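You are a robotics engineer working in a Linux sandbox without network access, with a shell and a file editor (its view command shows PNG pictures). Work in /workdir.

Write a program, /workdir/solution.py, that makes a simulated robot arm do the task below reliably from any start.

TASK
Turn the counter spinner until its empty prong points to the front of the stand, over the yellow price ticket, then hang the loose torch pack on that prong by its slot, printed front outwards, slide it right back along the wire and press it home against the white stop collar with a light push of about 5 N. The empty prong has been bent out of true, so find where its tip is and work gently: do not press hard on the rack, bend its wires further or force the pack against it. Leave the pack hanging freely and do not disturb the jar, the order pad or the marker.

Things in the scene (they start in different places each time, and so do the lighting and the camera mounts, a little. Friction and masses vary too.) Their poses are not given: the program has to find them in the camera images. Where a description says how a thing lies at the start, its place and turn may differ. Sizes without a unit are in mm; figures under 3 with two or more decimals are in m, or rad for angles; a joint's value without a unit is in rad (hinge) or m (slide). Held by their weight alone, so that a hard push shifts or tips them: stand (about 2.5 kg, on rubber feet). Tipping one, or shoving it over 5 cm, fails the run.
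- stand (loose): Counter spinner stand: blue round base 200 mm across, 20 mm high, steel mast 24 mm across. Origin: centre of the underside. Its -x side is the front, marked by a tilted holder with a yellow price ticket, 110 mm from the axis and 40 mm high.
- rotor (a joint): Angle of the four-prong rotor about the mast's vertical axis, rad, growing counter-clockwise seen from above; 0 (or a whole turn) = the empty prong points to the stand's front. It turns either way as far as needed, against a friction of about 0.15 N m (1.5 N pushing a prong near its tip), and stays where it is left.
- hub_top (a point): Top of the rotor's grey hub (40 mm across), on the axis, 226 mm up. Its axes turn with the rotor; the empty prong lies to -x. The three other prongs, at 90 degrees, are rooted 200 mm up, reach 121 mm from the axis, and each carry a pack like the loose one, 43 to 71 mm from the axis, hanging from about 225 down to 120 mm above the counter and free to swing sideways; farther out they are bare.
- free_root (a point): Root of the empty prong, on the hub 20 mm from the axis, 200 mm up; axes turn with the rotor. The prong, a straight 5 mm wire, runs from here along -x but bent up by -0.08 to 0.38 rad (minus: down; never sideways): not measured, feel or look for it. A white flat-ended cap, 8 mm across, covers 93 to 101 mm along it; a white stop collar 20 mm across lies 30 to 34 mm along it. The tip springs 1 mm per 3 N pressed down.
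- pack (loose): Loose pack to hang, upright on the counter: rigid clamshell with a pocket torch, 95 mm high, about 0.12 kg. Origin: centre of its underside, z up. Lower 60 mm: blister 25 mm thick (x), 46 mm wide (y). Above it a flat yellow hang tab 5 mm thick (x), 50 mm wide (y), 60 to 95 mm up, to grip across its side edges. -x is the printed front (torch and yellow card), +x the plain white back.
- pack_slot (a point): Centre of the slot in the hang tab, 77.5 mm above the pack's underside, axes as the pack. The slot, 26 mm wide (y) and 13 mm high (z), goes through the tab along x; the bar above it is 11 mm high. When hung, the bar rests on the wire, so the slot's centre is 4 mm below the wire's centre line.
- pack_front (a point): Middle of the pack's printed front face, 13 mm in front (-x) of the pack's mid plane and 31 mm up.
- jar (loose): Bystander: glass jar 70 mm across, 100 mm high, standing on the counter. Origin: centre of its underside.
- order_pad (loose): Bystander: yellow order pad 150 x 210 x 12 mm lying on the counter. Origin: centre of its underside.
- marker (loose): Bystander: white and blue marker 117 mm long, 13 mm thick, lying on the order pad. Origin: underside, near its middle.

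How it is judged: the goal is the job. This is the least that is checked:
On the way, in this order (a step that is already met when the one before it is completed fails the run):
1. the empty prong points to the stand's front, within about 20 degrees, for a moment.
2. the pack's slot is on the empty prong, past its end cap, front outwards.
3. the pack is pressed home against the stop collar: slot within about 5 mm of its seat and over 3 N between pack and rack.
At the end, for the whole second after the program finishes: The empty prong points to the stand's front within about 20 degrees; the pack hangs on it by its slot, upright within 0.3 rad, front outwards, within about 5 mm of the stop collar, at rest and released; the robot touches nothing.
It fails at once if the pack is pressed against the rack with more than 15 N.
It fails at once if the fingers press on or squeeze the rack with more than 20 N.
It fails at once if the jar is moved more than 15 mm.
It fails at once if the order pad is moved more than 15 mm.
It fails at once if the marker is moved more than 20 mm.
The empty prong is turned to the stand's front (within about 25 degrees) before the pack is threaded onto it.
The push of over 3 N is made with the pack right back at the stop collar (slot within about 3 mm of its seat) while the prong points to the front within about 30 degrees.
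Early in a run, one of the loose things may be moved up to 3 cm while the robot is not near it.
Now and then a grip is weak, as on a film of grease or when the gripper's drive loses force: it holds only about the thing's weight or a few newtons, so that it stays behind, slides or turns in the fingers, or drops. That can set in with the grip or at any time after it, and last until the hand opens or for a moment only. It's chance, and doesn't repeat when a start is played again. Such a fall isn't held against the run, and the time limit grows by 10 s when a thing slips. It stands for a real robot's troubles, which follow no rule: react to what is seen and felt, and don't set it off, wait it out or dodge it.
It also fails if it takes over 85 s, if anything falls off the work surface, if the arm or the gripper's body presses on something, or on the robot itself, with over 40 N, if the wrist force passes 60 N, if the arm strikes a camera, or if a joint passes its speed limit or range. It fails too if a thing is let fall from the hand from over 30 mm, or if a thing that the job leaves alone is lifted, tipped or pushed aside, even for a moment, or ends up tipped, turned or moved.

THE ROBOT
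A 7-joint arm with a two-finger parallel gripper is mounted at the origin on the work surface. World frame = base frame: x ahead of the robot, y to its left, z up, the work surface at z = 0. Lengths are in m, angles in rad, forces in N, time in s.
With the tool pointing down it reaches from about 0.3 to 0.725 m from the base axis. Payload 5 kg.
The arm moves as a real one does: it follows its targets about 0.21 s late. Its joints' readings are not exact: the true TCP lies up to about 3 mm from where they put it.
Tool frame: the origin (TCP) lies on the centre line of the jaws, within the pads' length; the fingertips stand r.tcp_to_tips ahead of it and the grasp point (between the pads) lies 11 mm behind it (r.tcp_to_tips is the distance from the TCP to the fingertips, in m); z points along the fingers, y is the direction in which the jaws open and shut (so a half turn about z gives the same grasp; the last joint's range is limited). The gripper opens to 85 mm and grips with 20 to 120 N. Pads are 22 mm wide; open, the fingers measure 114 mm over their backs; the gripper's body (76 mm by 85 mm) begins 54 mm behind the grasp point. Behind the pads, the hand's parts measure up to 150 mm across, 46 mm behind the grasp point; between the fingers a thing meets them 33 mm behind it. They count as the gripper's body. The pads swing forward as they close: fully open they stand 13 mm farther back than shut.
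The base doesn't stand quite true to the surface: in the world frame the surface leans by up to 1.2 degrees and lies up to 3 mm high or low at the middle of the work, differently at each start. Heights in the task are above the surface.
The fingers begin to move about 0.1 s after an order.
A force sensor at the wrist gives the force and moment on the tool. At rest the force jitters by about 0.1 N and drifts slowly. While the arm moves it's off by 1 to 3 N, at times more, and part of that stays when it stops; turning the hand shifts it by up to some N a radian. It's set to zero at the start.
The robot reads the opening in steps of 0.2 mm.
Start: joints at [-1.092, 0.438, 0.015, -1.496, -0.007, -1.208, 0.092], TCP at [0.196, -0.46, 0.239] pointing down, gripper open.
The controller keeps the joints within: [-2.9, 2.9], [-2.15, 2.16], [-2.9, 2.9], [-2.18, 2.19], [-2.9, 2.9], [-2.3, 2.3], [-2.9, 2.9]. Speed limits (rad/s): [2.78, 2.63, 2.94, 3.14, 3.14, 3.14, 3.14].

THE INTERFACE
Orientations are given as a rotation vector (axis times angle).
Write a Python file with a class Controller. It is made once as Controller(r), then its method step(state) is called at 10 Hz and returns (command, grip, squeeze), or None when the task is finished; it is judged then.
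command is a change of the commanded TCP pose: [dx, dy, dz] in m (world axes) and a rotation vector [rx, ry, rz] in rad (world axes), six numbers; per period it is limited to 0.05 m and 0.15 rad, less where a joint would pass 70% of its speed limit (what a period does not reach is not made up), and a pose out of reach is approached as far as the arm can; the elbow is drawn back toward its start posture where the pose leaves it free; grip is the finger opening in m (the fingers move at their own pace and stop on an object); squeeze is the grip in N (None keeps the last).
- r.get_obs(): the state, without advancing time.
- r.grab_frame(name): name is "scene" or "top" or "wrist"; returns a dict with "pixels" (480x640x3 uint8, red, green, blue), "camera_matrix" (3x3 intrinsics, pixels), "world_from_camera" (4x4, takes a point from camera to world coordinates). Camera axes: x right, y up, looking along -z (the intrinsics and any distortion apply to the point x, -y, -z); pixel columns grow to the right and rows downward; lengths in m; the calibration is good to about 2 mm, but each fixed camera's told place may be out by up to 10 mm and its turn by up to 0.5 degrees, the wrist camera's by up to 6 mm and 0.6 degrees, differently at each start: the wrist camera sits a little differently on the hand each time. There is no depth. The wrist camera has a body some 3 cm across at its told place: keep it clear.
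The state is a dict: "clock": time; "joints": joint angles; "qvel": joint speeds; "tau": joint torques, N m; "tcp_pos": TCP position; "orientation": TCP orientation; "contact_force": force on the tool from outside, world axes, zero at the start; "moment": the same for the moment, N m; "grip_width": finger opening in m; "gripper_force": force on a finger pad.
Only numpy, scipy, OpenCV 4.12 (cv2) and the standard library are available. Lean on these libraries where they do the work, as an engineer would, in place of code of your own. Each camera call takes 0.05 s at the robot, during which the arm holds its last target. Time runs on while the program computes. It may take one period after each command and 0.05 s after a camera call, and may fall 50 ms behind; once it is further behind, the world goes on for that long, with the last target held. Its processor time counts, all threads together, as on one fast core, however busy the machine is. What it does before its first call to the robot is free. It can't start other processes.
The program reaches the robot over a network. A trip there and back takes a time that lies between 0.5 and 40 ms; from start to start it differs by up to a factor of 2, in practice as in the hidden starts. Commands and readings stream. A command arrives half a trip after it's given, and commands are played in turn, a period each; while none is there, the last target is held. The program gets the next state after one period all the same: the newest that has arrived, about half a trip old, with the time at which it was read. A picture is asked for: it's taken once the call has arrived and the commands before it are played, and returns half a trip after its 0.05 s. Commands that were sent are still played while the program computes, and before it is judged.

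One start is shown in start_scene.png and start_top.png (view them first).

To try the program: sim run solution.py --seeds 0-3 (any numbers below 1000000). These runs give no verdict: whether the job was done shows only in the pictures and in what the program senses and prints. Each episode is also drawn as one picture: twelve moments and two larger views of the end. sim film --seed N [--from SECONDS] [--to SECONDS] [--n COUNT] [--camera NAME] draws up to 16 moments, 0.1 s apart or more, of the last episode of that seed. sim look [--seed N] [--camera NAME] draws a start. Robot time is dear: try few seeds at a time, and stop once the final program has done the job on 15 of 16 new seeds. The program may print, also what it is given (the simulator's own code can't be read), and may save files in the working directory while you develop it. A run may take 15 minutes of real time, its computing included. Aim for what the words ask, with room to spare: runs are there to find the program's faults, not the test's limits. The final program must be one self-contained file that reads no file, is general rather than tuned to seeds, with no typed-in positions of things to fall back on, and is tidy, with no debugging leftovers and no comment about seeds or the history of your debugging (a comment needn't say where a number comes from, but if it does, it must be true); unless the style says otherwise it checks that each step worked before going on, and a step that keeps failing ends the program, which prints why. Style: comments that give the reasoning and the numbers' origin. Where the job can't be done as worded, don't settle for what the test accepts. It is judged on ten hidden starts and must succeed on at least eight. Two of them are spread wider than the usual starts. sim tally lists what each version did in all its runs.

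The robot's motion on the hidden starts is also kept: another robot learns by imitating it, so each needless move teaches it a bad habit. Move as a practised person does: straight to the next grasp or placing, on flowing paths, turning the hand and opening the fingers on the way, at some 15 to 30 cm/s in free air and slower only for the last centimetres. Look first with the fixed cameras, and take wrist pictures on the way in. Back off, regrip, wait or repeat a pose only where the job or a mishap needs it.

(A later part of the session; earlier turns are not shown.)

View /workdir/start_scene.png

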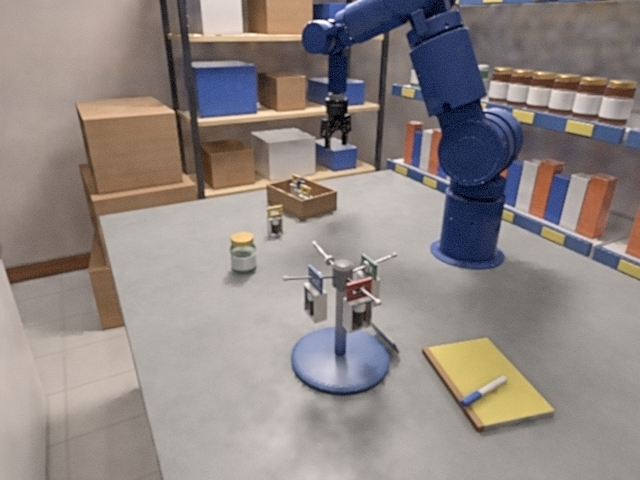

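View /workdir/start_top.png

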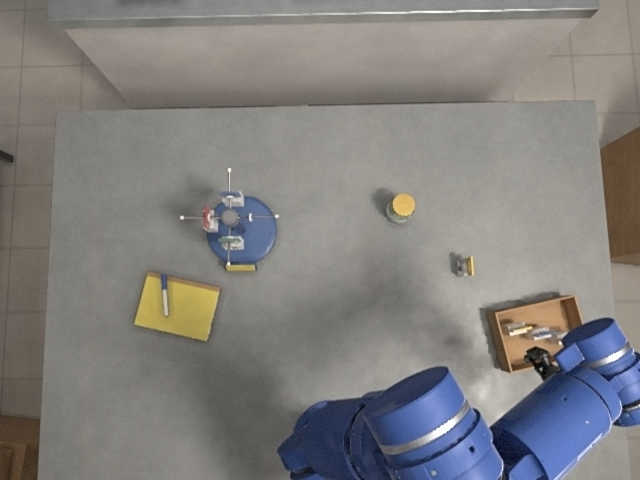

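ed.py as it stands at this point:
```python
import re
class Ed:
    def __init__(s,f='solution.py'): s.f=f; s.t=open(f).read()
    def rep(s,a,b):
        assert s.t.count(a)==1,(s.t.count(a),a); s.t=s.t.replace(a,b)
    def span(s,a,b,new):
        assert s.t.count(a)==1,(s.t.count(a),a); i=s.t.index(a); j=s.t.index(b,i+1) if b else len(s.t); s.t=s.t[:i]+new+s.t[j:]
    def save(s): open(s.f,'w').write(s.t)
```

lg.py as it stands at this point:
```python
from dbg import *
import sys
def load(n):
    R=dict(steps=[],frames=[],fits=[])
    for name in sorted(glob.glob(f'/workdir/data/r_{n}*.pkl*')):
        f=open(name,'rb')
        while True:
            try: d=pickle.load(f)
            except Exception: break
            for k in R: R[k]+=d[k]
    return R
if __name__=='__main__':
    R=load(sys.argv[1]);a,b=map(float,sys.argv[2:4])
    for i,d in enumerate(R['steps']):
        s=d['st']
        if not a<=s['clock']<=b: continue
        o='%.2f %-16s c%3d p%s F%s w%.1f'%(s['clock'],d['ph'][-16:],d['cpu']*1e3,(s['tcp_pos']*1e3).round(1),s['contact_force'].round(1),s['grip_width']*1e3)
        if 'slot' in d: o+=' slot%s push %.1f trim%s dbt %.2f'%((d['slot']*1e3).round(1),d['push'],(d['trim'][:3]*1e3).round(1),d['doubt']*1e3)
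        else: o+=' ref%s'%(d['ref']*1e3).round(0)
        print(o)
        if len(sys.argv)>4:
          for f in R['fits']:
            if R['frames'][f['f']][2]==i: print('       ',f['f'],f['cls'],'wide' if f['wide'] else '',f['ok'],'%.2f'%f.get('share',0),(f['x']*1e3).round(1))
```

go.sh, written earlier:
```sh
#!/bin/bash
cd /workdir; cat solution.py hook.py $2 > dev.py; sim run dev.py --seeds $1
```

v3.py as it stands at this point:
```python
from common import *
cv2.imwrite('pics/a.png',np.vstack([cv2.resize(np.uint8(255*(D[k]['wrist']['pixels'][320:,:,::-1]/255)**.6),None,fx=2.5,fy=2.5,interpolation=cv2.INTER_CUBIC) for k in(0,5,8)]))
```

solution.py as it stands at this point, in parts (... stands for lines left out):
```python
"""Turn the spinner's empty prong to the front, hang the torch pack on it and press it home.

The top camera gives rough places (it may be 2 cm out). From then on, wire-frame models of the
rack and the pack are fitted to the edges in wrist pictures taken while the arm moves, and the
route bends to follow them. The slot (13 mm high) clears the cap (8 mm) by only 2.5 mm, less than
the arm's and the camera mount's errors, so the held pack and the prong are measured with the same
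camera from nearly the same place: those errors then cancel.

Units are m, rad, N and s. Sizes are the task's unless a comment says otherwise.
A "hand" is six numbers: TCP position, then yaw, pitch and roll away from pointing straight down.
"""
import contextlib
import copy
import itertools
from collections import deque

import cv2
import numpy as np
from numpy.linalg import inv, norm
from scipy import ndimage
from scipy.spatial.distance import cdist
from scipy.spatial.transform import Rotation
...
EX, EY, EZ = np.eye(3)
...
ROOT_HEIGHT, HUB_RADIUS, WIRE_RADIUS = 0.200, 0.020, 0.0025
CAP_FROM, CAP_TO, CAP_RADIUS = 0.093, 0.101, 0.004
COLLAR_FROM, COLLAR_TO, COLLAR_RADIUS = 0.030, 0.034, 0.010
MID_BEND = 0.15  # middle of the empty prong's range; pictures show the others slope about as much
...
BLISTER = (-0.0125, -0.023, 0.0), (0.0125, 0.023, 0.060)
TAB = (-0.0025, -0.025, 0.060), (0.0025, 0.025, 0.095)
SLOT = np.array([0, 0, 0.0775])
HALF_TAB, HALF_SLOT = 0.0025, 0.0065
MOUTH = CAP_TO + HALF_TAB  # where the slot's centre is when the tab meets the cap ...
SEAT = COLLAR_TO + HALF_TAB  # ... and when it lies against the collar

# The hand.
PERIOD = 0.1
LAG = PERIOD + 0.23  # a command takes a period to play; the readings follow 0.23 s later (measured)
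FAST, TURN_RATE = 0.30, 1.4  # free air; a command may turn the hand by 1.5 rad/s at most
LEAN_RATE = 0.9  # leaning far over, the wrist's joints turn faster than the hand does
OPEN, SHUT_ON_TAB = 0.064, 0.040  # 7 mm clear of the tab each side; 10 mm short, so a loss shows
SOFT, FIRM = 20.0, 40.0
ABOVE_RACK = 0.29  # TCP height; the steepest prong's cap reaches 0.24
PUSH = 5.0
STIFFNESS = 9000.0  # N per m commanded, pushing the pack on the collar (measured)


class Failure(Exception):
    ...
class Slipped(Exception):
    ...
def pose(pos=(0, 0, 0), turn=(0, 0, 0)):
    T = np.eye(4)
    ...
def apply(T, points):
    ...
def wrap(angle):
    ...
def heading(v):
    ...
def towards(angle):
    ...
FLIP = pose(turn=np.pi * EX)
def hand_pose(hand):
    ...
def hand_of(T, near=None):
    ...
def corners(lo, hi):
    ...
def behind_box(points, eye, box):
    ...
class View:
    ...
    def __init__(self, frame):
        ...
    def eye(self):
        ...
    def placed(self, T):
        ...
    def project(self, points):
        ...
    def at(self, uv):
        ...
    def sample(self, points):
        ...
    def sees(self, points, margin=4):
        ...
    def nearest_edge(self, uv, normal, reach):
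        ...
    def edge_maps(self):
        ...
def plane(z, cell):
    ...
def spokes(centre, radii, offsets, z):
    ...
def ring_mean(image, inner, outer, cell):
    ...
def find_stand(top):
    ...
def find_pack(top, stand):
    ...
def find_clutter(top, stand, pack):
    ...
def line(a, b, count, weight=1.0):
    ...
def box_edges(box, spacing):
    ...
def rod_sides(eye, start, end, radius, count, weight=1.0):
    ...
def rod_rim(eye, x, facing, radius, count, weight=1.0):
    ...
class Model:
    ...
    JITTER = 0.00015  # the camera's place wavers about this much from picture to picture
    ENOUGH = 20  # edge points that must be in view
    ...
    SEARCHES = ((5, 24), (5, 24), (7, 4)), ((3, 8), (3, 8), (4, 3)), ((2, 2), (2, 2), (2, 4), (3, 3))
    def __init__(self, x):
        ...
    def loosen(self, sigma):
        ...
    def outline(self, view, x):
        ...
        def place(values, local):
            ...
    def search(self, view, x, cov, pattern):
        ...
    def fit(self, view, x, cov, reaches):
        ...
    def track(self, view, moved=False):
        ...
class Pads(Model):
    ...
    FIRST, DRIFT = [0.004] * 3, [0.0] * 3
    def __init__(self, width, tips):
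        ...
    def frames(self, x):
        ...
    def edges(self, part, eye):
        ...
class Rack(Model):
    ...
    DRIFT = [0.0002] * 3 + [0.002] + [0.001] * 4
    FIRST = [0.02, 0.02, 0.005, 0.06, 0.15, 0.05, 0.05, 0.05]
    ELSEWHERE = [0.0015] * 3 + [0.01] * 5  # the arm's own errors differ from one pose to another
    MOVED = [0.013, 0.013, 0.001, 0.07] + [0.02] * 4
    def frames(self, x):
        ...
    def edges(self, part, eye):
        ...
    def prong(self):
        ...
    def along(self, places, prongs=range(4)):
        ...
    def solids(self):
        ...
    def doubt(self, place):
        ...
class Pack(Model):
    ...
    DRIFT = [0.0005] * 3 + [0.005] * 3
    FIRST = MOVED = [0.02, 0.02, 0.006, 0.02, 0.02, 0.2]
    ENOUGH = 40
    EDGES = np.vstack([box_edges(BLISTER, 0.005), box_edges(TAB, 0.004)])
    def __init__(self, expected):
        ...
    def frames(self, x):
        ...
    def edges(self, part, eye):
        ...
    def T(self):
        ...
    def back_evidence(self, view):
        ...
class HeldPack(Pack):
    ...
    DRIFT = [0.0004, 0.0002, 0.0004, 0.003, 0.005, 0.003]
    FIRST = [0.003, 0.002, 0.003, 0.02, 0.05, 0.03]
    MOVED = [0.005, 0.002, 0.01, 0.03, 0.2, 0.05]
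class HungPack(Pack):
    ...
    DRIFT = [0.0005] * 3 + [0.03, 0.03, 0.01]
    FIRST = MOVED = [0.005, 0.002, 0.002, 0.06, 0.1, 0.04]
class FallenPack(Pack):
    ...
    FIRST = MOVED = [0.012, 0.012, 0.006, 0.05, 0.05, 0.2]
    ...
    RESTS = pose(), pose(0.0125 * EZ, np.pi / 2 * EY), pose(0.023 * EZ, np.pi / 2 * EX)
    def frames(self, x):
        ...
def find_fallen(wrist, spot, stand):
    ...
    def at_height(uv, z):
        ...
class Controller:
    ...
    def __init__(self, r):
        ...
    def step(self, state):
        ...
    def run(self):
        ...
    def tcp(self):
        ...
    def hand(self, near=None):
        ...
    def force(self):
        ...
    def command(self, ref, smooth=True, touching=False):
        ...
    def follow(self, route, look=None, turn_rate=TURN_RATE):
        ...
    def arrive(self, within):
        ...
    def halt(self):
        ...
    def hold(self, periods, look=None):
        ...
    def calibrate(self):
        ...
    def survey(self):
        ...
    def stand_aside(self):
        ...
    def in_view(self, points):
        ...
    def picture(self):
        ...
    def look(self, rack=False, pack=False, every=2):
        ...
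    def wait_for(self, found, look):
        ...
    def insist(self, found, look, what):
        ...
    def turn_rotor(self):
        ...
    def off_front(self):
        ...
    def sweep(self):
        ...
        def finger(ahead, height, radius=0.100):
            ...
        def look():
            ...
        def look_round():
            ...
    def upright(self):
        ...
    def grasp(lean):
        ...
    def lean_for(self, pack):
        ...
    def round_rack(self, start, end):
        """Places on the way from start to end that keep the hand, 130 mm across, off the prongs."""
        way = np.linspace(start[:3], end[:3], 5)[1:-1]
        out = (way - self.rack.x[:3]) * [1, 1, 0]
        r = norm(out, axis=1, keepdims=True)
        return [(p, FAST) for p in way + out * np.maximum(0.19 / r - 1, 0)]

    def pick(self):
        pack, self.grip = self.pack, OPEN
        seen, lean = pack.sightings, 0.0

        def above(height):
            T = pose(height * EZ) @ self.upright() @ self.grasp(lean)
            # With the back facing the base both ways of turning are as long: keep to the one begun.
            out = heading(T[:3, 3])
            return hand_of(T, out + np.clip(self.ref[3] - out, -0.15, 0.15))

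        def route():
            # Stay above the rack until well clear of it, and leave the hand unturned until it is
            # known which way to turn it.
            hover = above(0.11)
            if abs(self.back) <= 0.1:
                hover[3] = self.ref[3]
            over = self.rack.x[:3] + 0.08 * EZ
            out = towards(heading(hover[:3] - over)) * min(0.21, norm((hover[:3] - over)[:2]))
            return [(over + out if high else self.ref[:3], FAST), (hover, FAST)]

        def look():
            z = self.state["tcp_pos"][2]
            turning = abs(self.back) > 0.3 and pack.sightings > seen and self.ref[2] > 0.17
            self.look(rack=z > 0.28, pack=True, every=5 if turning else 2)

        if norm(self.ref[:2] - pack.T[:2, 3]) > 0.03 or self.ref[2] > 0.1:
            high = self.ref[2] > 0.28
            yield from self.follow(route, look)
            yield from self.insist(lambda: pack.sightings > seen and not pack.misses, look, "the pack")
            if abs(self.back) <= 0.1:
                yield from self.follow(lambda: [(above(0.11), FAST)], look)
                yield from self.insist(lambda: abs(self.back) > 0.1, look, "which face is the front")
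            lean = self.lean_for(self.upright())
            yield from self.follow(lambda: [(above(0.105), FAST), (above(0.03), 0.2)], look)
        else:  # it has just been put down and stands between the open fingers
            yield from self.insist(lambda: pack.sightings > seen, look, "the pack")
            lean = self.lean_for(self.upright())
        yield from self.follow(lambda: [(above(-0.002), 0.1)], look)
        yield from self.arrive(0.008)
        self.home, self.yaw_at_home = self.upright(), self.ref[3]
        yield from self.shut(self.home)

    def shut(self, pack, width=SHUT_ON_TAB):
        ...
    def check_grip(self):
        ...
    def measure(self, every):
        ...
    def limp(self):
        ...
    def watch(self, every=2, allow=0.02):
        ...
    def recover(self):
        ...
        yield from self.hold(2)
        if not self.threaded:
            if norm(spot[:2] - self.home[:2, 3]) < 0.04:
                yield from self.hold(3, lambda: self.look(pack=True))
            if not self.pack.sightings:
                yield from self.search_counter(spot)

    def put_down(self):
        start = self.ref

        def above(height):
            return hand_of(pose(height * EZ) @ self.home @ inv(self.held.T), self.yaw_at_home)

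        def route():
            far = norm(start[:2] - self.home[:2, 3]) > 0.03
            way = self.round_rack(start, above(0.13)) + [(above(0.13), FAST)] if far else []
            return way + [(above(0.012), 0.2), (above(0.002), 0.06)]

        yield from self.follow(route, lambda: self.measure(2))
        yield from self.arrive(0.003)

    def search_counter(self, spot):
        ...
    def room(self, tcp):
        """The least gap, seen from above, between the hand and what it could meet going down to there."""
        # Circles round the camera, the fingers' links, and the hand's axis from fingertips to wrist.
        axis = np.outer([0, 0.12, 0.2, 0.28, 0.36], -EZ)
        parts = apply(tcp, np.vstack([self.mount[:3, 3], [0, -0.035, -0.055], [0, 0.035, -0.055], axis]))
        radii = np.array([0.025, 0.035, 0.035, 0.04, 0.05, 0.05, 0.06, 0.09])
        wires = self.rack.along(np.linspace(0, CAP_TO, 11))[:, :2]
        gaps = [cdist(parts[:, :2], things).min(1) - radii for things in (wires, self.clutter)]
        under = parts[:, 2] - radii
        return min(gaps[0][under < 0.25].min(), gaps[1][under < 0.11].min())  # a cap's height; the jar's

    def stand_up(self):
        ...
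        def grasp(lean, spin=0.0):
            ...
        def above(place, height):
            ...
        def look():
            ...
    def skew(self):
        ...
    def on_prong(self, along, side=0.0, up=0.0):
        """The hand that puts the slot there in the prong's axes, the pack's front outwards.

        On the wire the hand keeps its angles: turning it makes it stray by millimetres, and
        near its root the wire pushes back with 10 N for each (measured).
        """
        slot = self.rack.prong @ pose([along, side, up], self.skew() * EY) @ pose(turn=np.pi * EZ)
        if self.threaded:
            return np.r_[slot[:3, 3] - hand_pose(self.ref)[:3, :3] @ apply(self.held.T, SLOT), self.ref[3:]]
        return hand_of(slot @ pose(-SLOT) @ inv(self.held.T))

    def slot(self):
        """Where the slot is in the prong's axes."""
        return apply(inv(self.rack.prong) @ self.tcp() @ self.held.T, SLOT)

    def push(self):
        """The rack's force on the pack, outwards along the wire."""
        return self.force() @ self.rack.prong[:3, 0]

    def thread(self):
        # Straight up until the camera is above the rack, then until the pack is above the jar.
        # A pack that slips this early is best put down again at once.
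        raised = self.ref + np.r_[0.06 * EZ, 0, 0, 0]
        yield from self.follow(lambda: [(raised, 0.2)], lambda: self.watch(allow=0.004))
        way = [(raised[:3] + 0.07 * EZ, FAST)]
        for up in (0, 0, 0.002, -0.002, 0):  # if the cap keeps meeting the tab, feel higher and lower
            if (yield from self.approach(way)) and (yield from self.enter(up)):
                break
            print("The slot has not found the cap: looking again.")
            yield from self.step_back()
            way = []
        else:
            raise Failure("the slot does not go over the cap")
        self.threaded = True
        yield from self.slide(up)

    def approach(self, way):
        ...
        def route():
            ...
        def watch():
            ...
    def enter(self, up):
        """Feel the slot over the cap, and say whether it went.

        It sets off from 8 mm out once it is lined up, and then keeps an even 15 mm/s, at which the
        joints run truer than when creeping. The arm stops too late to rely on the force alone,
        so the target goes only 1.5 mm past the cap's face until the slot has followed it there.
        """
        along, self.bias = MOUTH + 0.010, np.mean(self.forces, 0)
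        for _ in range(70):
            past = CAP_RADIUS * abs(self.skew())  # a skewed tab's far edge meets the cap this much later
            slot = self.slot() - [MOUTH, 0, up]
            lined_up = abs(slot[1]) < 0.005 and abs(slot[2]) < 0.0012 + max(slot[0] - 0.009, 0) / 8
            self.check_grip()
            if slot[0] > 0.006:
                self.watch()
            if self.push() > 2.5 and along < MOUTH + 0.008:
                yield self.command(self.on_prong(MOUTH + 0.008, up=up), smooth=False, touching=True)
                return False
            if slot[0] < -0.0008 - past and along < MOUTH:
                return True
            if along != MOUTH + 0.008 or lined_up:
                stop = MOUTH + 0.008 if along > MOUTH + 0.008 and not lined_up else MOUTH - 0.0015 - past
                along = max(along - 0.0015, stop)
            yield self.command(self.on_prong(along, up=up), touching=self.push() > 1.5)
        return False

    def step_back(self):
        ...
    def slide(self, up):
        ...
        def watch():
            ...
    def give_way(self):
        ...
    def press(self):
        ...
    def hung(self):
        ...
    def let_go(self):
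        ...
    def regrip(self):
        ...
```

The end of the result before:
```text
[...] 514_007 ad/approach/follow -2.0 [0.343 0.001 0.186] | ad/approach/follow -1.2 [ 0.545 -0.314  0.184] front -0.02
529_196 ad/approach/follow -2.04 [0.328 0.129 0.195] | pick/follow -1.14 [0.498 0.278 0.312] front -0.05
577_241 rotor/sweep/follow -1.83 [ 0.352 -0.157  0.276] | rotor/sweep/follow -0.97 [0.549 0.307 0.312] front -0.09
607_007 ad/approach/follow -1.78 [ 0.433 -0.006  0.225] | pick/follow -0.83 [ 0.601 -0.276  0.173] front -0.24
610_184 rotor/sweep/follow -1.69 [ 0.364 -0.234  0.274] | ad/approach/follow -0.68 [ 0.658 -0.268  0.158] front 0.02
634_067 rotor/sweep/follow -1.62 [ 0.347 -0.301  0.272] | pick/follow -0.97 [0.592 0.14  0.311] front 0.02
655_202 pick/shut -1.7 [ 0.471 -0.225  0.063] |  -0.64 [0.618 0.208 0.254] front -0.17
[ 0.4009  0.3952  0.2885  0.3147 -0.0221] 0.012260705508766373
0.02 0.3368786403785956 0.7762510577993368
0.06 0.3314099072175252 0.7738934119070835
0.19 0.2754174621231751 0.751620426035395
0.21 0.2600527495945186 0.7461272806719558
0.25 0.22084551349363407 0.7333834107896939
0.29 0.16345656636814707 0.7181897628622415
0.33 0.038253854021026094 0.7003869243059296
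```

```bash
cd /workdir && export OPENBLAS_NUM_THREADS=1; python3 - <<'E'
from ed import Ed
e=Ed()
e.span("        slot = self.rack.prong @ pose([along, side, up], self.skew() * EY)","    def slot(self):",'''        slot, in_hand = self.rack.prong @ pose([along, side, up]), self.held.T @ pose(SLOT)
        if self.threaded:
            return np.r_[slot[:3, 3] - hand_pose(self.ref)[:3, :3] @ in_hand[:3, 3], self.ref[3:]]

        def tcp(skew):
            return slot @ pose(turn=skew * EY) @ pose(turn=np.pi * EZ) @ inv(in_hand)

        # In front of a near stand the elbow would fold to its stop: lean the wrist out instead.
        wrist = apply(tcp(self.skew()), -WRIST * EZ)
        return hand_of(tcp(self.skew() - max(NEAREST - norm(wrist[:2]), 0) / WRIST))

''')
e.rep("OPEN, SHUT_ON_TAB =","WRIST = 0.38  # from the TCP back to the wrist's centre (fitted to the joints' readings)\nNEAREST = 0.3  # the wrist's least distance from the base's axis\nOPEN, SHUT_ON_TAB =")
e.rep("np.outer([0, 0.12, 0.2, 0.28, 0.36], -EZ)","np.outer([0, 0.12, 0.2, 0.28, WRIST], -EZ)")
e.save()
E
echo "NEAREST=0.345" > f3.py; ./go.sh 103,107 f3.py | grep -v "drawn\|printed"; python3 lg.py 448_121 14 18.5 | cut -c1-150
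```

```text
seed 103: ran (23.8 s, 0.13 s of it while the program computed)
  peaks (forces smoothed over 0.04 s; joint_speed as a share of its limit): {'wrist_N': 5.61, 'joint_speed': 0.37}
    448_124
    The pack hangs against the collar.
      sweep@0.0 pick@6.0 thread@11.0 approach@11.5 enter@16.4 slide@17.9 press@19.4 let_go@21.0 end@22.5
    bend -0.037 rotor err -0.5 back 1.32 end slot [ 0.7 -0.4 -3.8] tilt 0.02 Fmax {'sweep': 3.8, 'thread/f': 1.8, 'enter': 1.5, 'slide': 1.8, 'let_go': 5.8} gf [45. 45.] mouth [[0.6, -0.0], [0.3, -0.1], [-0.3, -0.1]] seat [[37.2, -0.4, -2.4]] maxpush 5.5
seed 107: ran (22.35 s, 0.33 s of it while the program computed)
  peaks (forces smoothed over 0.04 s; joint_speed as a share of its limit): {'wrist_N': 9.58, 'joint_speed': 0.32}
    586_007
    The pack hangs against the collar.
      sweep@0.0 pick@7.3 thread@11.1 approach@11.6 enter@14.8 slide@16.2 press@17.8 let_go@19.6 end@21.0
    bend -0.045 rotor err -0.2 back 1.40 end slot [ 0.5 -0.  -4.8] tilt 0.02 Fmax {'sweep': 5.3, 'thread/f': 1.6, 'enter': 1.8, 'slide': 1.7, 'let_go': 4.3} gf [45. 45.] mouth [[-0.2, -0.1], [-0.2, -0.2], [-0.1, -0.0]] seat [[36.9, 0.4, -2.5]] maxpush 4.8
2 run
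14.07 /approach/follow c 15 p[ 334.2 -144.8  194.9] F[-0.6  0.2 -1.8] w49.2 slot[132.  227.8  15.4] push 0.6 trim[-0.2  0.7 -1. ] dbt 1.92
14.18 /approach/follow c 46 p[ 329.  -131.6  194.5] F[ 0.2 -0.2 -1.9] w49.2 slot[135.3 214.1  15.2] push -0.1 trim[-0.2  0.7 -1. ] dbt 1.92
14.34 /approach/follow c  8 p[ 321.5 -110.1  194.5] F[-0.8  0.7 -1.2] w49.2 slot[139.7 192.   15.3] push 0.7 trim[-0.1  0.7 -1.1] dbt 1.92
14.44 /approach/follow c  8 p[319.5 -98.1 194.2] F[-0.  -0.1 -1.2] w49.2 slot[140. 180.  15.] push 0.0 trim[-0.2  0.7 -1.1] dbt 1.92
14.54 /approach/follow c  8 p[315.8 -84.4 193.5] F[ 0.5 -0.1 -2.1] w49.2 slot[141.7 166.2  14.3] push -0.4 trim[-0.2  0.7 -1.2] dbt 1.92
14.64 /approach/follow c 34 p[310.6 -70.9 193. ] F[ 0.5 -0.7 -1.7] w49.2 slot[144.8 152.3  13.9] push -0.4 trim[-0.2  0.7 -1.2] dbt 1.92
14.81 /approach/follow c 10 p[302.1 -49.7 192.5] F[-0.4  0.2 -1.7] w49.2 slot[150.  130.6  13.5] push 0.4 trim[-0.3  0.7 -1.2] dbt 1.92
14.91 /approach/follow c  8 p[299.  -38.8 192.2] F[ 0.2  0.1 -1.9] w49.2 slot[151.4 119.5  13.2] push -0.2 trim[-0.3  0.7 -1.3] dbt 1.92
15.01 /approach/follow c 11 p[296.1 -26.3 192.1] F[ 0.4  0.4 -1.9] w49.2 slot[152.3 107.   13.2] push -0.4 trim[-0.4  0.7 -1.4] dbt 1.92
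15.11 /approach/follow c238 p[293.4 -12.9 192.1] F[-0.5  0.4 -1.4] w49.2 slot[152.9  92.6  14.8] push 0.5 trim[-0.5  0.6 -1.5] dbt 1.46
15.32 /approach/follow c  8 p[288.8  11.8 189.6] F[-0.5  0.5 -1.3] w49.2 slot[153.4  67.7  12.2] push 0.5 trim[-0.7  0.6 -1.8] dbt 1.46
15.42 /approach/follow c 87 p[288.   20.1 188.2] F[-0.3 -0.2 -0.9] w49.2 slot[152.6  59.4  11.4] push 0.3 trim[-0.9  0.5 -2. ] dbt 1.21
15.58 /approach/follow c  8 p[285.8  36.2 185.4] F[-0.8  0.7 -1.2] w49.2 slot[152.1  43.2   8.6] push 0.7 trim[-1.1  0.4 -2.3] dbt 1.21
15.68 /approach/follow c 92 p[285.2  44.5 184.1] F[-0.5  0.2 -0.9] w49.2 slot[151.3  34.8   7.2] push 0.4 trim[-1.4  0.4 -2.6] dbt 1.04
15.84 /approach/follow c 18 p[285.1  57.5 181.3] F[-0.1  0.9 -1. ] w49.2 slot[149.3  22.    4.4] push 0.0 trim[-1.6  0.3 -2.9] dbt 1.04
15.94 /approach/follow c111 p[283.9  62.2 178.6] F[-0.2  0.6 -1.3] w49.2 slot[149.5  17.    1.7] push 0.1 trim[-1.6  0.4 -2.9] dbt 0.90
16.11 /approach/follow c  8 p[282.1  68.7 174.4] F[-0.7  0.4 -2. ] w49.2 slot[150.2  10.2  -2.5] push 0.7 trim[-0.9  0.9 -2.3] dbt 0.90
16.21 /approach/follow c 87 p[283.9  73.5 173.8] F[-1.   0.2 -1.7] w49.2 slot[147.5   5.8  -3.2] push 1.0 trim[-0.4  0.9 -1.7] dbt 0.82
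16.38 /approach/follow c  4 p[292.8  80.7 175.3] F[-0.2  0.5 -0.8] w49.2 slot[137.6   0.2  -1.9] push 0.1 trim[-0.4  0.9 -1.5] dbt 0.82
16.48 thread/enter     c103 p[297.   83.4 175.7] F[-0.7  0.2 -1.1] w49.2 slot[133.2  -1.7  -2.1] push 0.1 trim[-0.3  0.7 -1.3] dbt 0.37
16.63 thread/enter     c  5 p[305.9  85.1 176.6] F[ 0.1  0.7 -1.3] w49.2 slot[124.1  -1.9  -1.4] push -0.9 trim[-0.3  0.3 -1.1] dbt 0.37
16.73 thread/enter     c137 p[308.9  84.6 176.7] F[-0.5  0.4 -1.4] w49.2 slot[121.3  -0.9  -1.3] push -0.2 trim[-0.3  0.2 -0.9] dbt 0.23
16.90 thread/enter     c  8 p[314.4  84.7 177.4] F[-0.4  0.3 -1.4] w49.2 slot[115.8  -0.1  -0.9] push -0.2 trim[-0.4  0.3 -0.9] dbt 0.23
17.00 thread/enter     c 99 p[316.4  84.9 177.6] F[-0.7  0.5 -1.4] w49.2 slot[113.7   0.1  -0.7] push 0.1 trim[-0.3  0.3 -0.8] dbt 0.20
17.16 thread/enter     c  8 p[319.   85.3 178. ] F[-0.1  0.5 -1.3] w49.2 slot[111.    0.1  -0.4] push -0.5 trim[-0.3  0.3 -0.8] dbt 0.20
17.26 thread/enter     c 89 p[320.2  85.5 178.2] F[-0.1  0.2 -1.4] w49.2 slot[109.9   0.1  -0.3] push -0.5 trim[-0.3  0.3 -0.7] dbt 0.26
17.43 thread/enter     c  4 p[322.3  86.  178.3] F[-0.3  0.4 -1.4] w49.2 slot[107.7   0.   -0.2] push -0.4 trim[-0.3  0.3 -0.7] dbt 0.26
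17.52 thread/enter     c  4 p[323.2  86.1 178.3] F[-0.3  0.6 -1.2] w49.2 slot[106.8   0.1  -0.3] push -0.4 trim[-0.2  0.3 -0.7] dbt 0.26
17.62 thread/enter     c  4 p[324.5  86.3 178.4] F[-0.3  0.4 -1.3] w49.2 slot[105.5   0.   -0.2] push -0.4 trim[-0.2  0.3 -0.7] dbt 0.26
17.73 thread/enter     c  4 p[325.8  86.5 178.5] F[-0.   0.6 -1.2] w49.2 slot[104.2   0.   -0.2] push -0.7 trim[-0.2  0.3 -0.7] dbt 0.26
17.82 thread/enter     c  3 p[326.7  86.7 178.5] F[-0.1  0.4 -1.3] w49.2 slot[103.3   0.1  -0.2] push -0.6 trim[-0.2  0.3 -0.7] dbt 0.26
17.93 ead/slide/follow c 84 p[327.2  86.7 178.5] F[-0.2  0.6 -1.3] w49.2 slot[102.7   0.1  -0.2] push -0.5 trim[-0.2  0.3 -0.6] dbt 0.31
18.09 ead/slide/follow c  6 p[327.6  86.8 178.6] F[-0.2  0.5 -1.3] w49.2 slot[102.3   0.   -0.1] push -0.5 trim[-0.2  0.3 -0.6] dbt 0.31
18.19 ead/slide/follow c 10 p[328.1  87.  178.7] F[-0.2  0.3 -1.3] w49.2 slot[101.8  -0.   -0. ] push -0.4 trim[-0.2  0.3 -0.6] dbt 0.31
18.29 ead/slide/follow c127 p[329.6  87.3 178.9] F[-0.4  0.  -1.3] w49.2 slot[100.2  -0.1   0.1] push -0.2 trim[-0.2  0.3 -0.6] dbt 0.36
18.45 ead/slide/follow c 14 p[333.7  88.  178.9] F[-0.3  0.4 -1. ] w49.2 slot[96.1 -0.1  0. ] push -0.4 trim[-0.3  0.3 -0.6] dbt 0.36
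```

```bash
cd /workdir && python3 - <<'E'
from ed import Ed
e=Ed()
e.rep("""            if along != MOUTH + 0.008 or lined_up:
                stop = MOUTH + 0.008 if along > MOUTH + 0.008 and not lined_up else MOUTH - 0.0015 - past
                along = max(along - 0.0015, stop)
""","""            stop = ready if along >= ready and not lined_up else MOUTH - 0.0015 - past
            along = max(along - 0.0015, stop)
""")
e.rep("along, self.bias = MOUTH + 0.010, np.mean(self.forces, 0)","along, ready, self.bias = MOUTH + 0.010, MOUTH + 0.008, np.mean(self.forces, 0)")
e.rep("""along < MOUTH + 0.008:
                yield self.command(self.on_prong(MOUTH + 0.008, up=up)""","""along < ready:
                yield self.command(self.on_prong(ready, up=up)""")
e.rep("""camera from nearly the same place: those errors then cancel.
""","""camera from nearly the same place: those errors then cancel.

A pack that slips is put down (or left on the wire) and taken again; one that falls is looked for
and stood up.
""")
e.rep('''    def put_down(self):
        start = self.ref
''','''    def put_down(self):
        """Back to where it stood, following the pack as it shifts in the fingers."""
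        start = self.ref
''')
e.rep('''    def pick(self):
''','''    def pick(self):
        """Take the standing pack by its tab, finding out on the way which face is the front."""
''')
e.rep('''    def thread(self):
''','''    def thread(self):
        """Carry the pack to the empty prong and along it, to just short of the collar."""
''')
e.save()
E
awk 'length>118' solution.py; grep -n -i "seed\|debug\|todo" solution.py; rm -rf __pycache__; md5sum solution.py; sim run solution.py --seeds 110-115
```

```text
e3bb36b66e8d28bbfee479421e1d8fdd  solution.py
seed 110: ran (25.86 s, 0.35 s of it while the program computed)
  peaks (forces smoothed over 0.04 s; joint_speed as a share of its limit): {'wrist_N': 5.4, 'joint_speed': 0.41}
  printed:
    The pack hangs against the collar.
seed 111: ran (23.28 s, 0.58 s of it while the program computed)
  peaks (forces smoothed over 0.04 s; joint_speed as a share of its limit): {'wrist_N': 5.06, 'joint_speed': 0.3}
  printed:
    The pack hangs against the collar.
seed 112: ran (23.05 s, 0.42 s of it while the program computed)
  peaks (forces smoothed over 0.04 s; joint_speed as a share of its limit): {'wrist_N': 16.19, 'joint_speed': 0.26}
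  printed:
    The pack hangs against the collar.
seed 113: ran (24.07 s, 0.09 s of it while the program computed)
  peaks (forces smoothed over 0.04 s; joint_speed as a share of its limit): {'wrist_N': 18.1, 'joint_speed': 0.44}
  printed:
    The pack hangs against the collar.
seed 114: ran (24.19 s, 0.06 s of it while the program computed)
  peaks (forces smoothed over 0.04 s; joint_speed as a share of its limit): {'wrist_N': 5.44, 'joint_speed': 0.56}
  printed:
    The pack hangs against the collar.
seed 115: ran (26.45 s, 0.17 s of it while the program computed)
  peaks (forces smoothed over 0.04 s; joint_speed as a share of its limit): {'wrist_N': 22.66, 'joint_speed': 0.34}
  printed:
    The pack has slipped in the fingers.
    The pack hangs against the collar.
seed 110 drawn, picture: /workdir/pics/film_73_110.png
seed 111 drawn, picture: /workdir/pics/film_73_111.png
seed 112 drawn, picture: /workdir/pics/film_73_112.png
seed 113 drawn, picture: /workdir/pics/film_73_113.png
seed 114 drawn, picture: /workdir/pics/film_73_114.png
seed 115 drawn, picture: /workdir/pics/film_73_115.png
6 run
```

```bash
cd /workdir && export OPENBLAS_NUM_THREADS=1; rm data/r_*; ./go.sh 112,113,115 | grep -v "drawn\|printed"; python3 - <<'E'
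from lg import *
for p in sorted(glob.glob('data/r_*.pkl')):
    R=load(p[7:-4]);S=R['steps'];k=[i for i,d in enumerate(S) if 'shut' in d['ph']][0]
    print(p)
    for d in S[k-3:k+9]: s=d['st'];print('%.2f %-12s z %.1f ref %.1f w%.1f gf%.0f'%(s['clock'],d['ph'][-12:],s['tcp_pos'][2]*1e3,d['ref'][2]*1e3,s['grip_width']*1e3,s['gripper_force']),s['contact_force'].round(1),d['trim'][2].round(4))
E
```

```text
seed 112: ran (22.88 s, 0.46 s of it while the program computed)
  peaks (forces smoothed over 0.04 s; joint_speed as a share of its limit): {'wrist_N': 17.02, 'joint_speed': 0.26}
    574_202
    The pack hangs against the collar.
      sweep@0.0 pick@6.5 thread@10.8 approach@11.3 enter@15.5 slide@16.9 press@18.5 let_go@20.1 end@21.6
    bend 0.140 rotor err -0.1 back -1.32 end slot [ 0.4 -0.4 -2.9] tilt 0.01 Fmax {'sweep': 3.7, 'thread/f': 18.3, 'enter': 1.6, 'slide': 1.9, 'let_go': 5.4} gf [42. 42.] mouth [[0.5, 0.2], [0.3, 0.2], [0.3, 0.5]] seat [[37.7, -0.2, -2.2]] maxpush 5.4
seed 113: ran (35.22 s, 0.12 s of it while the program computed)
  peaks (forces smoothed over 0.04 s; joint_speed as a share of its limit): {'wrist_N': 13.9, 'joint_speed': 0.44}
    619_008
    The pack has slipped in the fingers.
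    The pack hangs against the collar.
      sweep@0.0 pick@6.8 thread@11.5 approach@11.9 put_down@16.2 recover@20.6 pick@21.2 thread@22.9 approach@23.3 enter@28.0 slide@29.4 press@30.9 let_go@32.4 end@33.9
    bend 0.378 rotor err -0.2 back 2.95 end slot [-1.9 -0.  -4. ] tilt 0.15 Fmax {'sweep': 3.6, 'thread/f': 11.9, 'enter': 1.8, 'slide': 1.9, 'let_go': 7.2} gf [25. 45.] mouth [[-0.2, -0.2], [-0.6, -0.3], [-0.4, 0.1]] seat [[37.5, 0.1, -2.3]] maxpush 7.3
seed 115: ran (23.26 s, 0.05 s of it while the program computed)
  peaks (forces smoothed over 0.04 s; joint_speed as a share of its limit): {'wrist_N': 6.52, 'joint_speed': 0.33}
    664_064
    The pack hangs against the collar.
      sweep@0.0 pick@6.0 thread@10.8 approach@11.4 enter@16.2 slide@17.6 press@19.2 let_go@20.5 end@21.9
    bend -0.025 rotor err -0.5 back 1.03 end slot [-0.3 -0.2 -4.1] tilt 0.02 Fmax {'sweep': 4.0, 'thread/f': 1.6, 'enter': 1.4, 'slide': 1.5, 'let_go': 6.4} gf [45. 45.] mouth [[-0.2, 0.0], [-0.2, -0.1], [-0.1, 0.1]] seat [[37.1, 0.4, -2.3]] maxpush 6.5
3 run
data/r_574_202.pkl
10.04 pick/arrive  z 90.0 ref 63.1 w64.0 gf0 [0.3 0.  0.2] -0.0008
10.14 pick/arrive  z 81.9 ref 63.1 w64.0 gf0 [ 0.2  0.2 -0. ] -0.0008
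10.24 pick/arrive  z 75.3 ref 63.1 w64.0 gf0 [-0.   0.   0.2] -0.0009
10.34 pick/shut    z 69.6 ref 64.6 w64.0 gf0 [-0.3 -0.3  0.1] -0.0009
10.44 pick/shut    z 65.6 ref 66.1 w64.0 gf0 [0.2 0.1 0.1] -0.0009
10.54 pick/shut    z 64.2 ref 67.6 w64.0 gf0 [0.3 0.4 0.3] -0.0009
10.64 pick/shut    z 64.0 ref 69.1 w64.0 gf0 [0.1 0.  0. ] -0.0009
10.74 pick/shut    z 64.0 ref 70.6 w52.1 gf1 [-0.3 -0.8  2. ] -0.0009
10.84 hread/follow z 64.0 ref 90.6 w49.7 gf21 [-2.7  2.9 17.9] 0.0002
11.01 hread/follow z 64.9 ref 110.6 w49.2 gf42 [ 0.8 -0.3 -1.6] 0.0011
11.11 hread/follow z 67.8 ref 130.6 w49.2 gf42 [ 0.2  0.1 -1.9] 0.0014
11.27 roach/follow z 79.1 ref 160.6 w49.2 gf42 [ 0.1  0.3 -1.6] 0.0014
data/r_619_008.pkl
10.68 pick/arrive  z 95.3 ref 62.8 w64.0 gf0 [-0.2 -0.5 -0. ] -0.0011
10.78 pick/arrive  z 83.7 ref 62.8 w64.0 gf0 [ 0.2 -0.5 -0.2] -0.0011
10.88 pick/arrive  z 74.2 ref 62.8 w64.0 gf0 [-0.2 -0.6 -0.6] -0.0011
10.98 pick/shut    z 67.9 ref 64.3 w64.0 gf0 [-0.  -0.6 -0.5] -0.0011
11.08 pick/shut    z 64.6 ref 65.8 w64.0 gf0 [-0.1  0.  -0.2] -0.0011
11.18 pick/shut    z 63.8 ref 67.3 w64.0 gf0 [-0.1 -0.5 -0. ] -0.0011
11.28 pick/shut    z 63.8 ref 68.8 w64.0 gf0 [-0.2 -0.5 -0. ] -0.0011
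11.38 pick/shut    z 63.9 ref 70.3 w52.1 gf2 [-0.1 -2.1  2.6] -0.0011
11.48 hread/follow z 64.0 ref 90.3 w49.7 gf21 [-0.7  0.8 11.8] -0.0002
11.65 hread/follow z 63.9 ref 110.3 w49.2 gf42 [ 0.4 -0.6  2.6] 0.001
11.75 hread/follow z 64.5 ref 130.3 w49.5 gf27 [-0.5 -0.3 -2.4] 0.0019
11.92 roach/follow z 77.8 ref 144.4 w49.5 gf25 [-0.1 -0.1 -1.4] 0.0019
data/r_664_064.pkl
10.03 pick/arrive  z 90.4 ref 65.1 w64.0 gf0 [0.7 0.6 0.2] -0.0007
10.13 pick/arrive  z 83.5 ref 65.1 w64.0 gf0 [0.5 0.5 0.3] -0.0007
10.23 pick/arrive  z 76.1 ref 65.1 w64.0 gf0 [0.  0.5 0.1] -0.0007
10.33 pick/shut    z 70.1 ref 66.6 w64.0 gf0 [ 0.5  0.4 -0.6] -0.0007
10.43 pick/shut    z 66.8 ref 68.1 w64.0 gf0 [ 0.4  0.7 -0.1] -0.0007
10.53 pick/shut    z 65.5 ref 69.6 w64.0 gf0 [0.6 0.3 0.1] -0.0007
10.63 pick/shut    z 64.6 ref 71.1 w64.0 gf0 [0.4 0.4 0.1] -0.0007
10.73 pick/shut    z 64.8 ref 72.6 w52.1 gf0 [ 0.6  0.4 -0.6] -0.0007
10.83 hread/follow z 67.2 ref 92.6 w49.5 gf24 [ 0.7  0.3 -1.4] -0.0005
10.99 hread/follow z 71.3 ref 112.6 w49.2 gf45 [ 0.4  0.3 -1.3] -0.0003
11.09 hread/follow z 73.7 ref 132.6 w49.2 gf45 [ 0.4  0.3 -1.3] -0.0004
11.26 hread/follow z 82.2 ref 132.6 w49.2 gf45 [ 0.8 -0.3 -1.1] -0.0003
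```

View /workdir/pics/film_73_115.png

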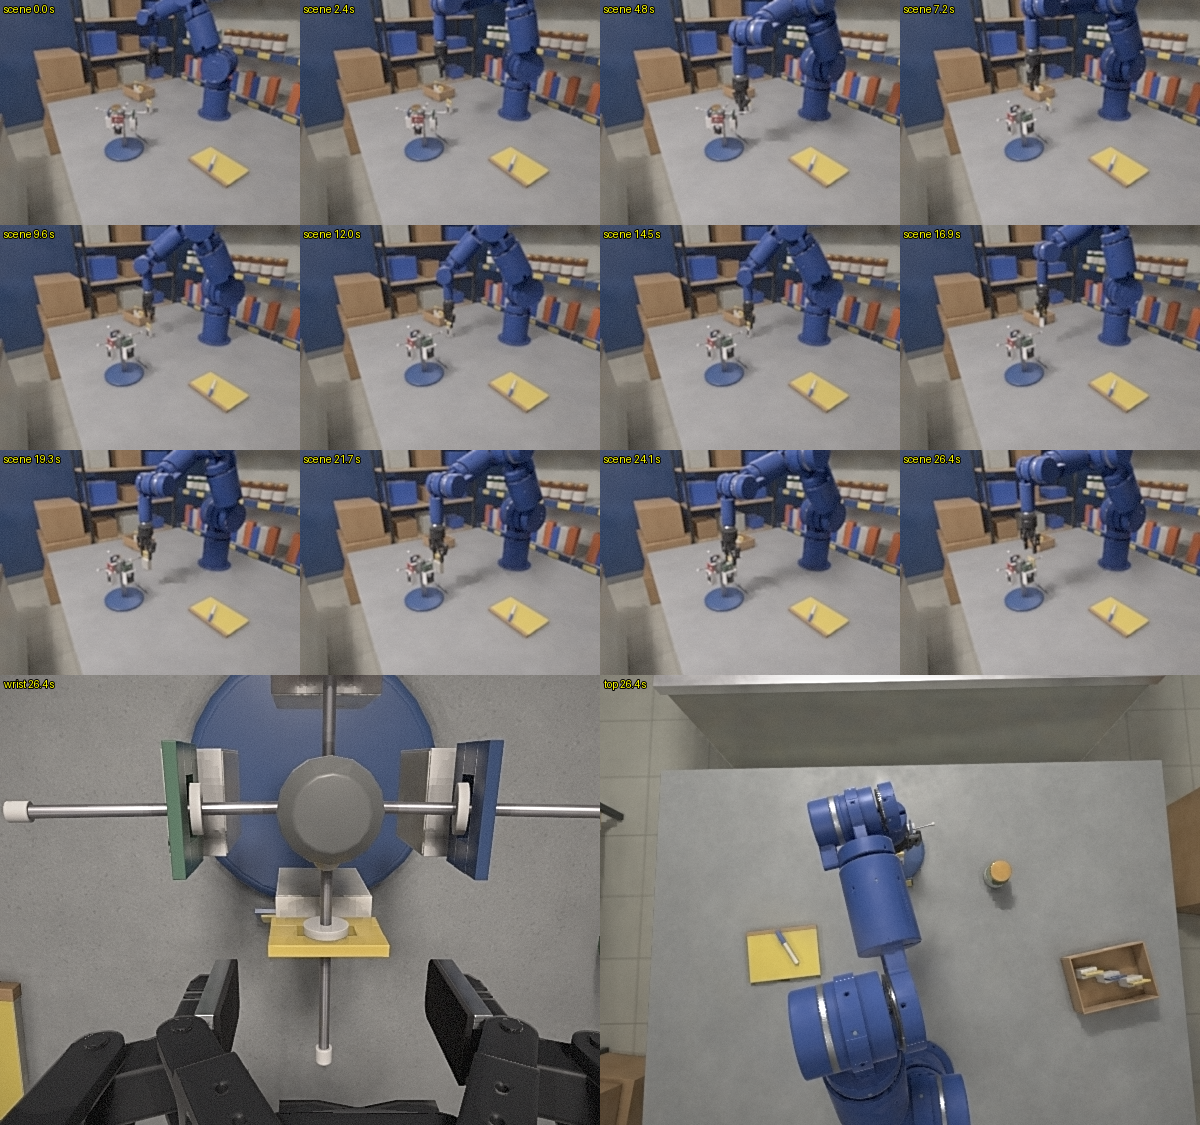

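```bash
cd /workdir && sim run solution.py --seeds 116-120 | grep -v "printed"
```

```bash
cd /workdir && sim run solution.py --seeds 121-125 | grep -v "printed"
```

```text
seed 116: ran (32.75 s, 0.61 s of it while the program computed)
  peaks (forces smoothed over 0.04 s; joint_speed as a share of its limit): {'wrist_N': 12.7, 'joint_speed': 0.29}
    The pack has slipped in the fingers.
    The pack hangs against the collar.
seed 117: ran (24.08 s, 0.38 s of it while the program computed)
  peaks (forces smoothed over 0.04 s; joint_speed as a share of its limit): {'wrist_N': 6.66, 'joint_speed': 0.35}
    The pack hangs against the collar.
seed 118: ran (22.63 s, 0.33 s of it while the program computed)
  peaks (forces smoothed over 0.04 s; joint_speed as a share of its limit): {'wrist_N': 6.64, 'joint_speed': 0.3}
    The pack hangs against the collar.
seed 119: ran (24.55 s, 0.86 s of it while the program computed)
  peaks (forces smoothed over 0.04 s; joint_speed as a share of its limit): {'wrist_N': 7.29, 'joint_speed': 0.41}
    The pack hangs against the collar.
seed 120: ran (28.44 s, 0.44 s of it while the program computed)
  peaks (forces smoothed over 0.04 s; joint_speed as a share of its limit): {'wrist_N': 7.41, 'joint_speed': 0.49}
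    The slot has not found the cap: looking again.
    The pack hangs against the collar.
seed 116 drawn, picture: /workdir/pics/film_81_116.png
seed 117 drawn, picture: /workdir/pics/film_81_117.png
seed 118 drawn, picture: /workdir/pics/film_81_118.png
seed 119 drawn, picture: /workdir/pics/film_81_119.png
seed 120 drawn, picture: /workdir/pics/film_81_120.png
5 run
```

```text
seed 121: ran (27.1 s, 0.36 s of it while the program computed)
  peaks (forces smoothed over 0.04 s; joint_speed as a share of its limit): {'wrist_N': 14.77, 'joint_speed': 0.43}
    The pack hangs against the collar.
seed 122: ran (25.92 s, 0.49 s of it while the program computed)
  peaks (forces smoothed over 0.04 s; joint_speed as a share of its limit): {'wrist_N': 7.28, 'joint_speed': 0.34}
    The pack has slipped in the fingers.
    The pack hangs against the collar.
seed 123: ran (26.45 s, 0.52 s of it while the program computed)
  peaks (forces smoothed over 0.04 s; joint_speed as a share of its limit): {'wrist_N': 4.8, 'joint_speed': 0.39}
    The pack hangs against the collar.
seed 124: ran (26.68 s, 0.53 s of it while the program computed)
  peaks (forces smoothed over 0.04 s; joint_speed as a share of its limit): {'wrist_N': 13.46, 'joint_speed': 0.41}
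    The pack hangs against the collar.
seed 125: ran (21.79 s, 0.21 s of it while the program computed)
  peaks (forces smoothed over 0.04 s; joint_speed as a share of its limit): {'wrist_N': 5.04, 'joint_speed': 0.32}
    The pack hangs against the collar.
seed 121 drawn, picture: /workdir/pics/film_86_121.png
seed 122 drawn, picture: /workdir/pics/film_86_122.png
seed 123 drawn, picture: /workdir/pics/film_86_123.png
seed 124 drawn, picture: /workdir/pics/film_86_124.png
seed 125 drawn, picture: /workdir/pics/film_86_125.png
5 run
```

```bash
cd /workdir && python3 - <<'E'
import cv2,numpy as np
fs=[f'pics/film_{73 if s<116 else 81 if s<121 else 86}_{s}.png' for s in range(110,126)]
ims=[]
for f,s in zip(fs,range(110,126)):
    i=cv2.resize(cv2.imread(f)[675:,:600],(480,360));cv2.putText(i,str(s),(400,25),0,.8,(0,255,255),2);ims.append(i)
cv2.imwrite('pics/a.png',np.vstack([np.hstack(ims[k:k+4]) for k in range(0,16,4)]))
E
md5sum solution.py; sim tally | tail -16
```

View /workdir/pics/a.png

```text
e3bb36b66e8d28bbfee479421e1d8fdd  solution.py
versions 1-5: 23 runs
version 6, dev.py: 4 runs, on seeds 1-2,7,11; peak wrist force 11 N, highest fall 0 mm, largest shift of a thing to be left alone 0 mm
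version 7, dev.py: 8 runs, on seeds 0-1,3-6,8-9; peak wrist force 15 N, highest fall 1 mm, largest shift of a thing to be left alone 0 mm
version 8, dev.py: 8 runs, on seeds 3,5-6,9-10,12-14; peak wrist force 22 N, highest fall 1 mm, largest shift of a thing to be left alone 0 mm
version 9, dev.py: 2 runs, on seeds 2,7; peak wrist force 14 N, highest fall 2 mm, largest shift of a thing to be left alone 0 mm
version 10, dev.py: 2 runs, on seeds 2,7; peak wrist force 61 N, highest fall 130 mm, largest shift of a thing to be left alone 8 mm
version 11, dev.py: 3 runs, on seeds 2,4,9; peak wrist force 10 N, highest fall 147 mm, largest shift of a thing to be left alone 0 mm
version 12, dev.py: 2 runs, on seeds 4,9; peak wrist force 15 N, highest fall 147 mm, largest shift of a thing to be left alone 0 mm
version 13, dev.py: 3 runs, on seeds 5,7,12; peak wrist force 10 N, highest fall 1 mm, largest shift of a thing to be left alone 0 mm
version 14, dev.py: 10 runs, on seeds 100-109; peak wrist force 13 N, highest fall 0 mm, largest shift of a thing to be left alone 0 mm
version 15, dev.py: 2 runs, on seeds 103,107; peak wrist force 10 N, highest fall 0 mm, largest shift of a thing to be left alone 0 mm
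version 16, solution.py as it stands: 16 runs, on seeds 110-125; peak wrist force 23 N, highest fall 1 mm, largest shift of a thing to be left alone 0 mm
version 17, dev.py: 3 runs, on seeds 112-113,115; peak wrist force 17 N, highest fall 1 mm, largest shift of a thing to be left alone 0 mm
```

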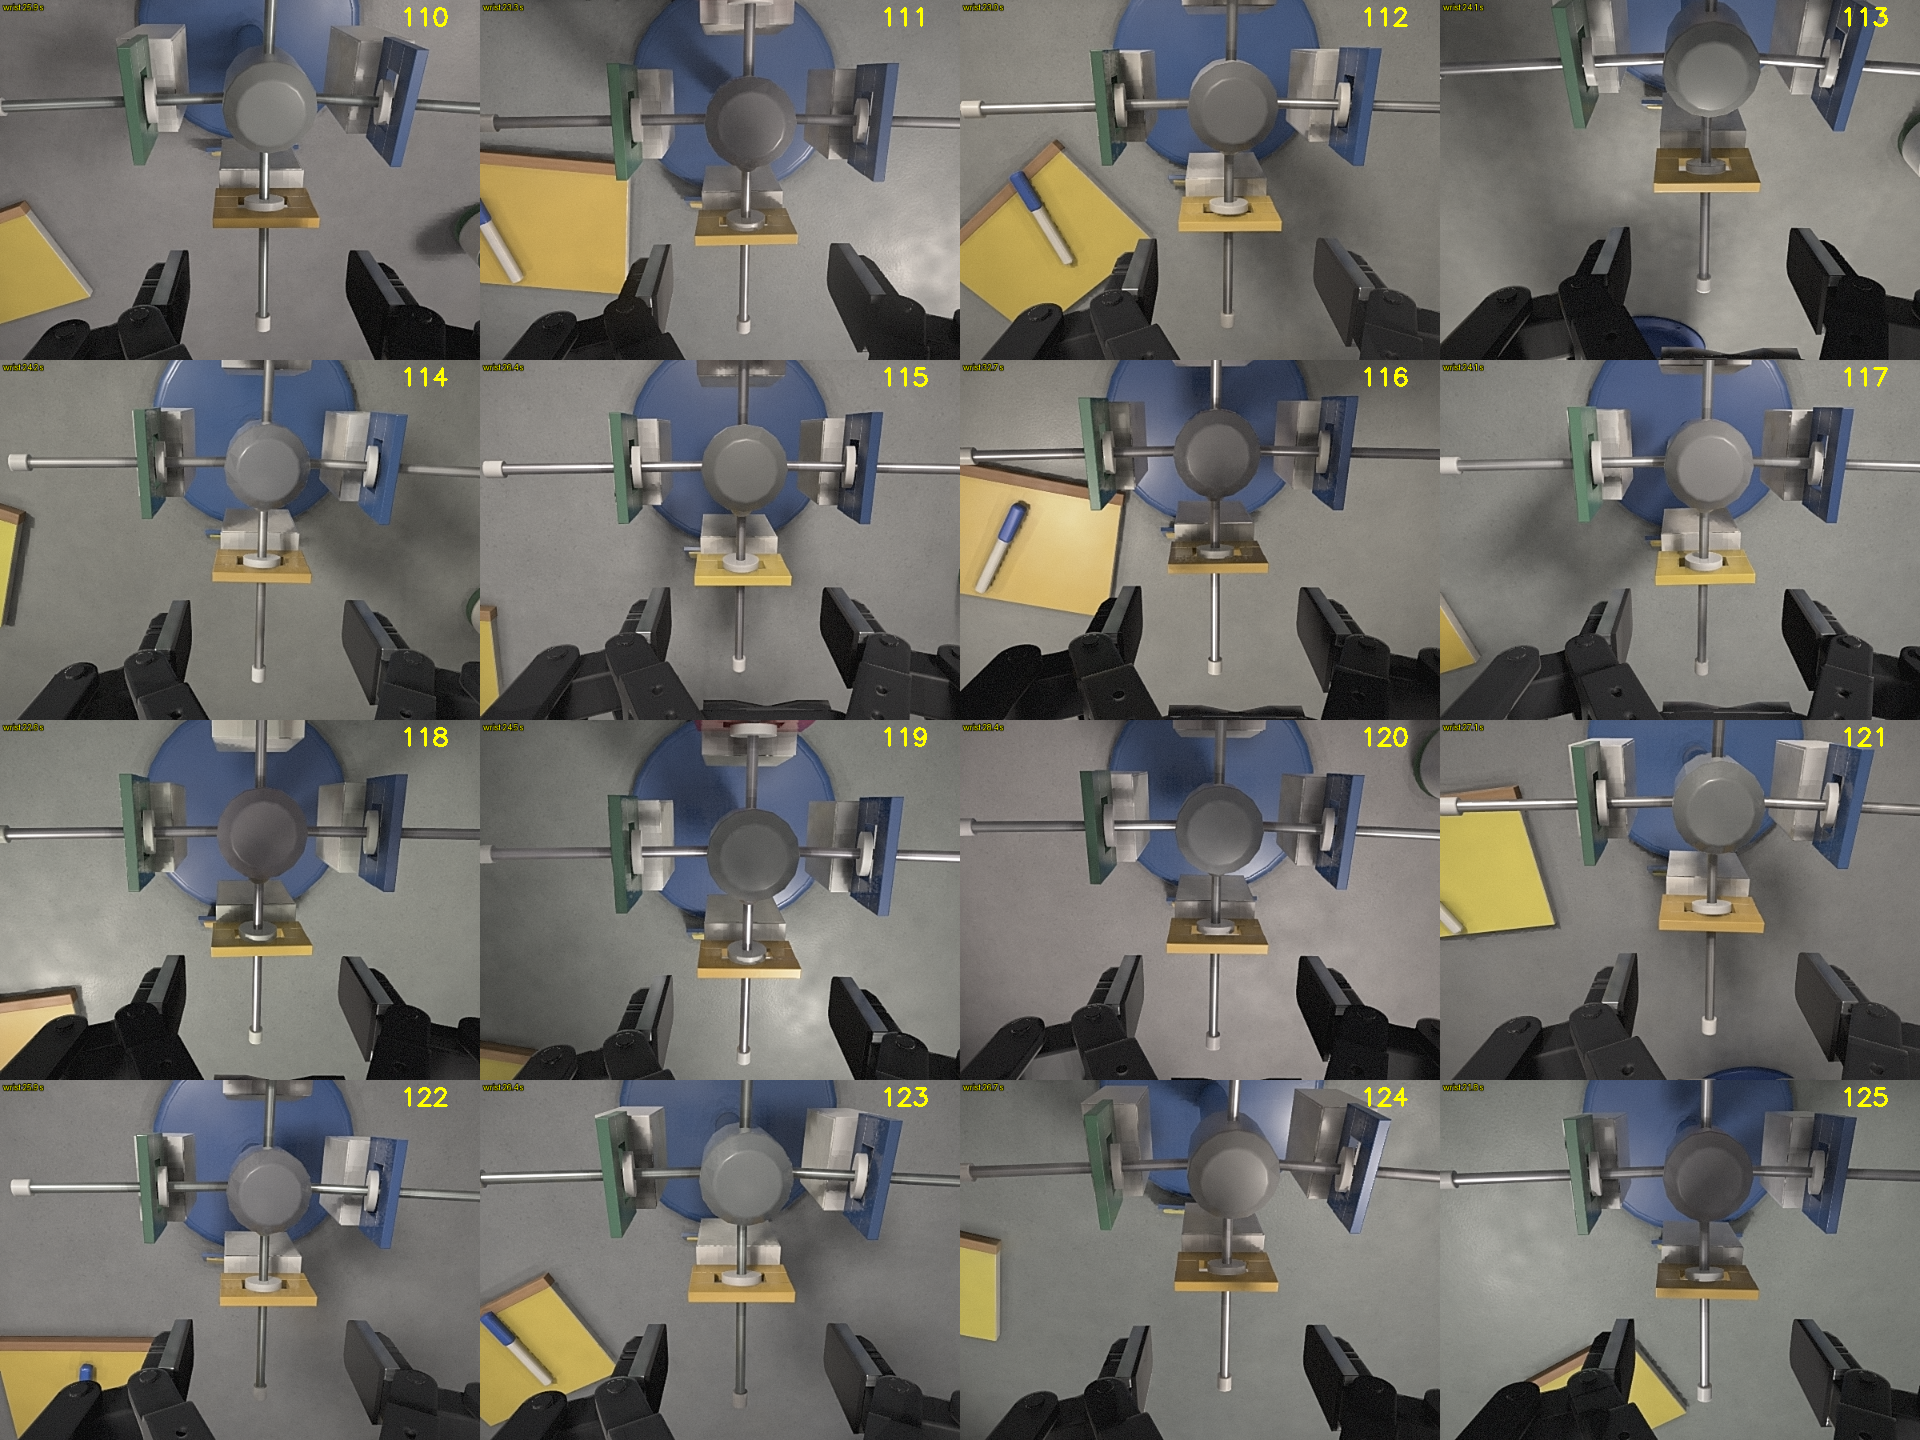

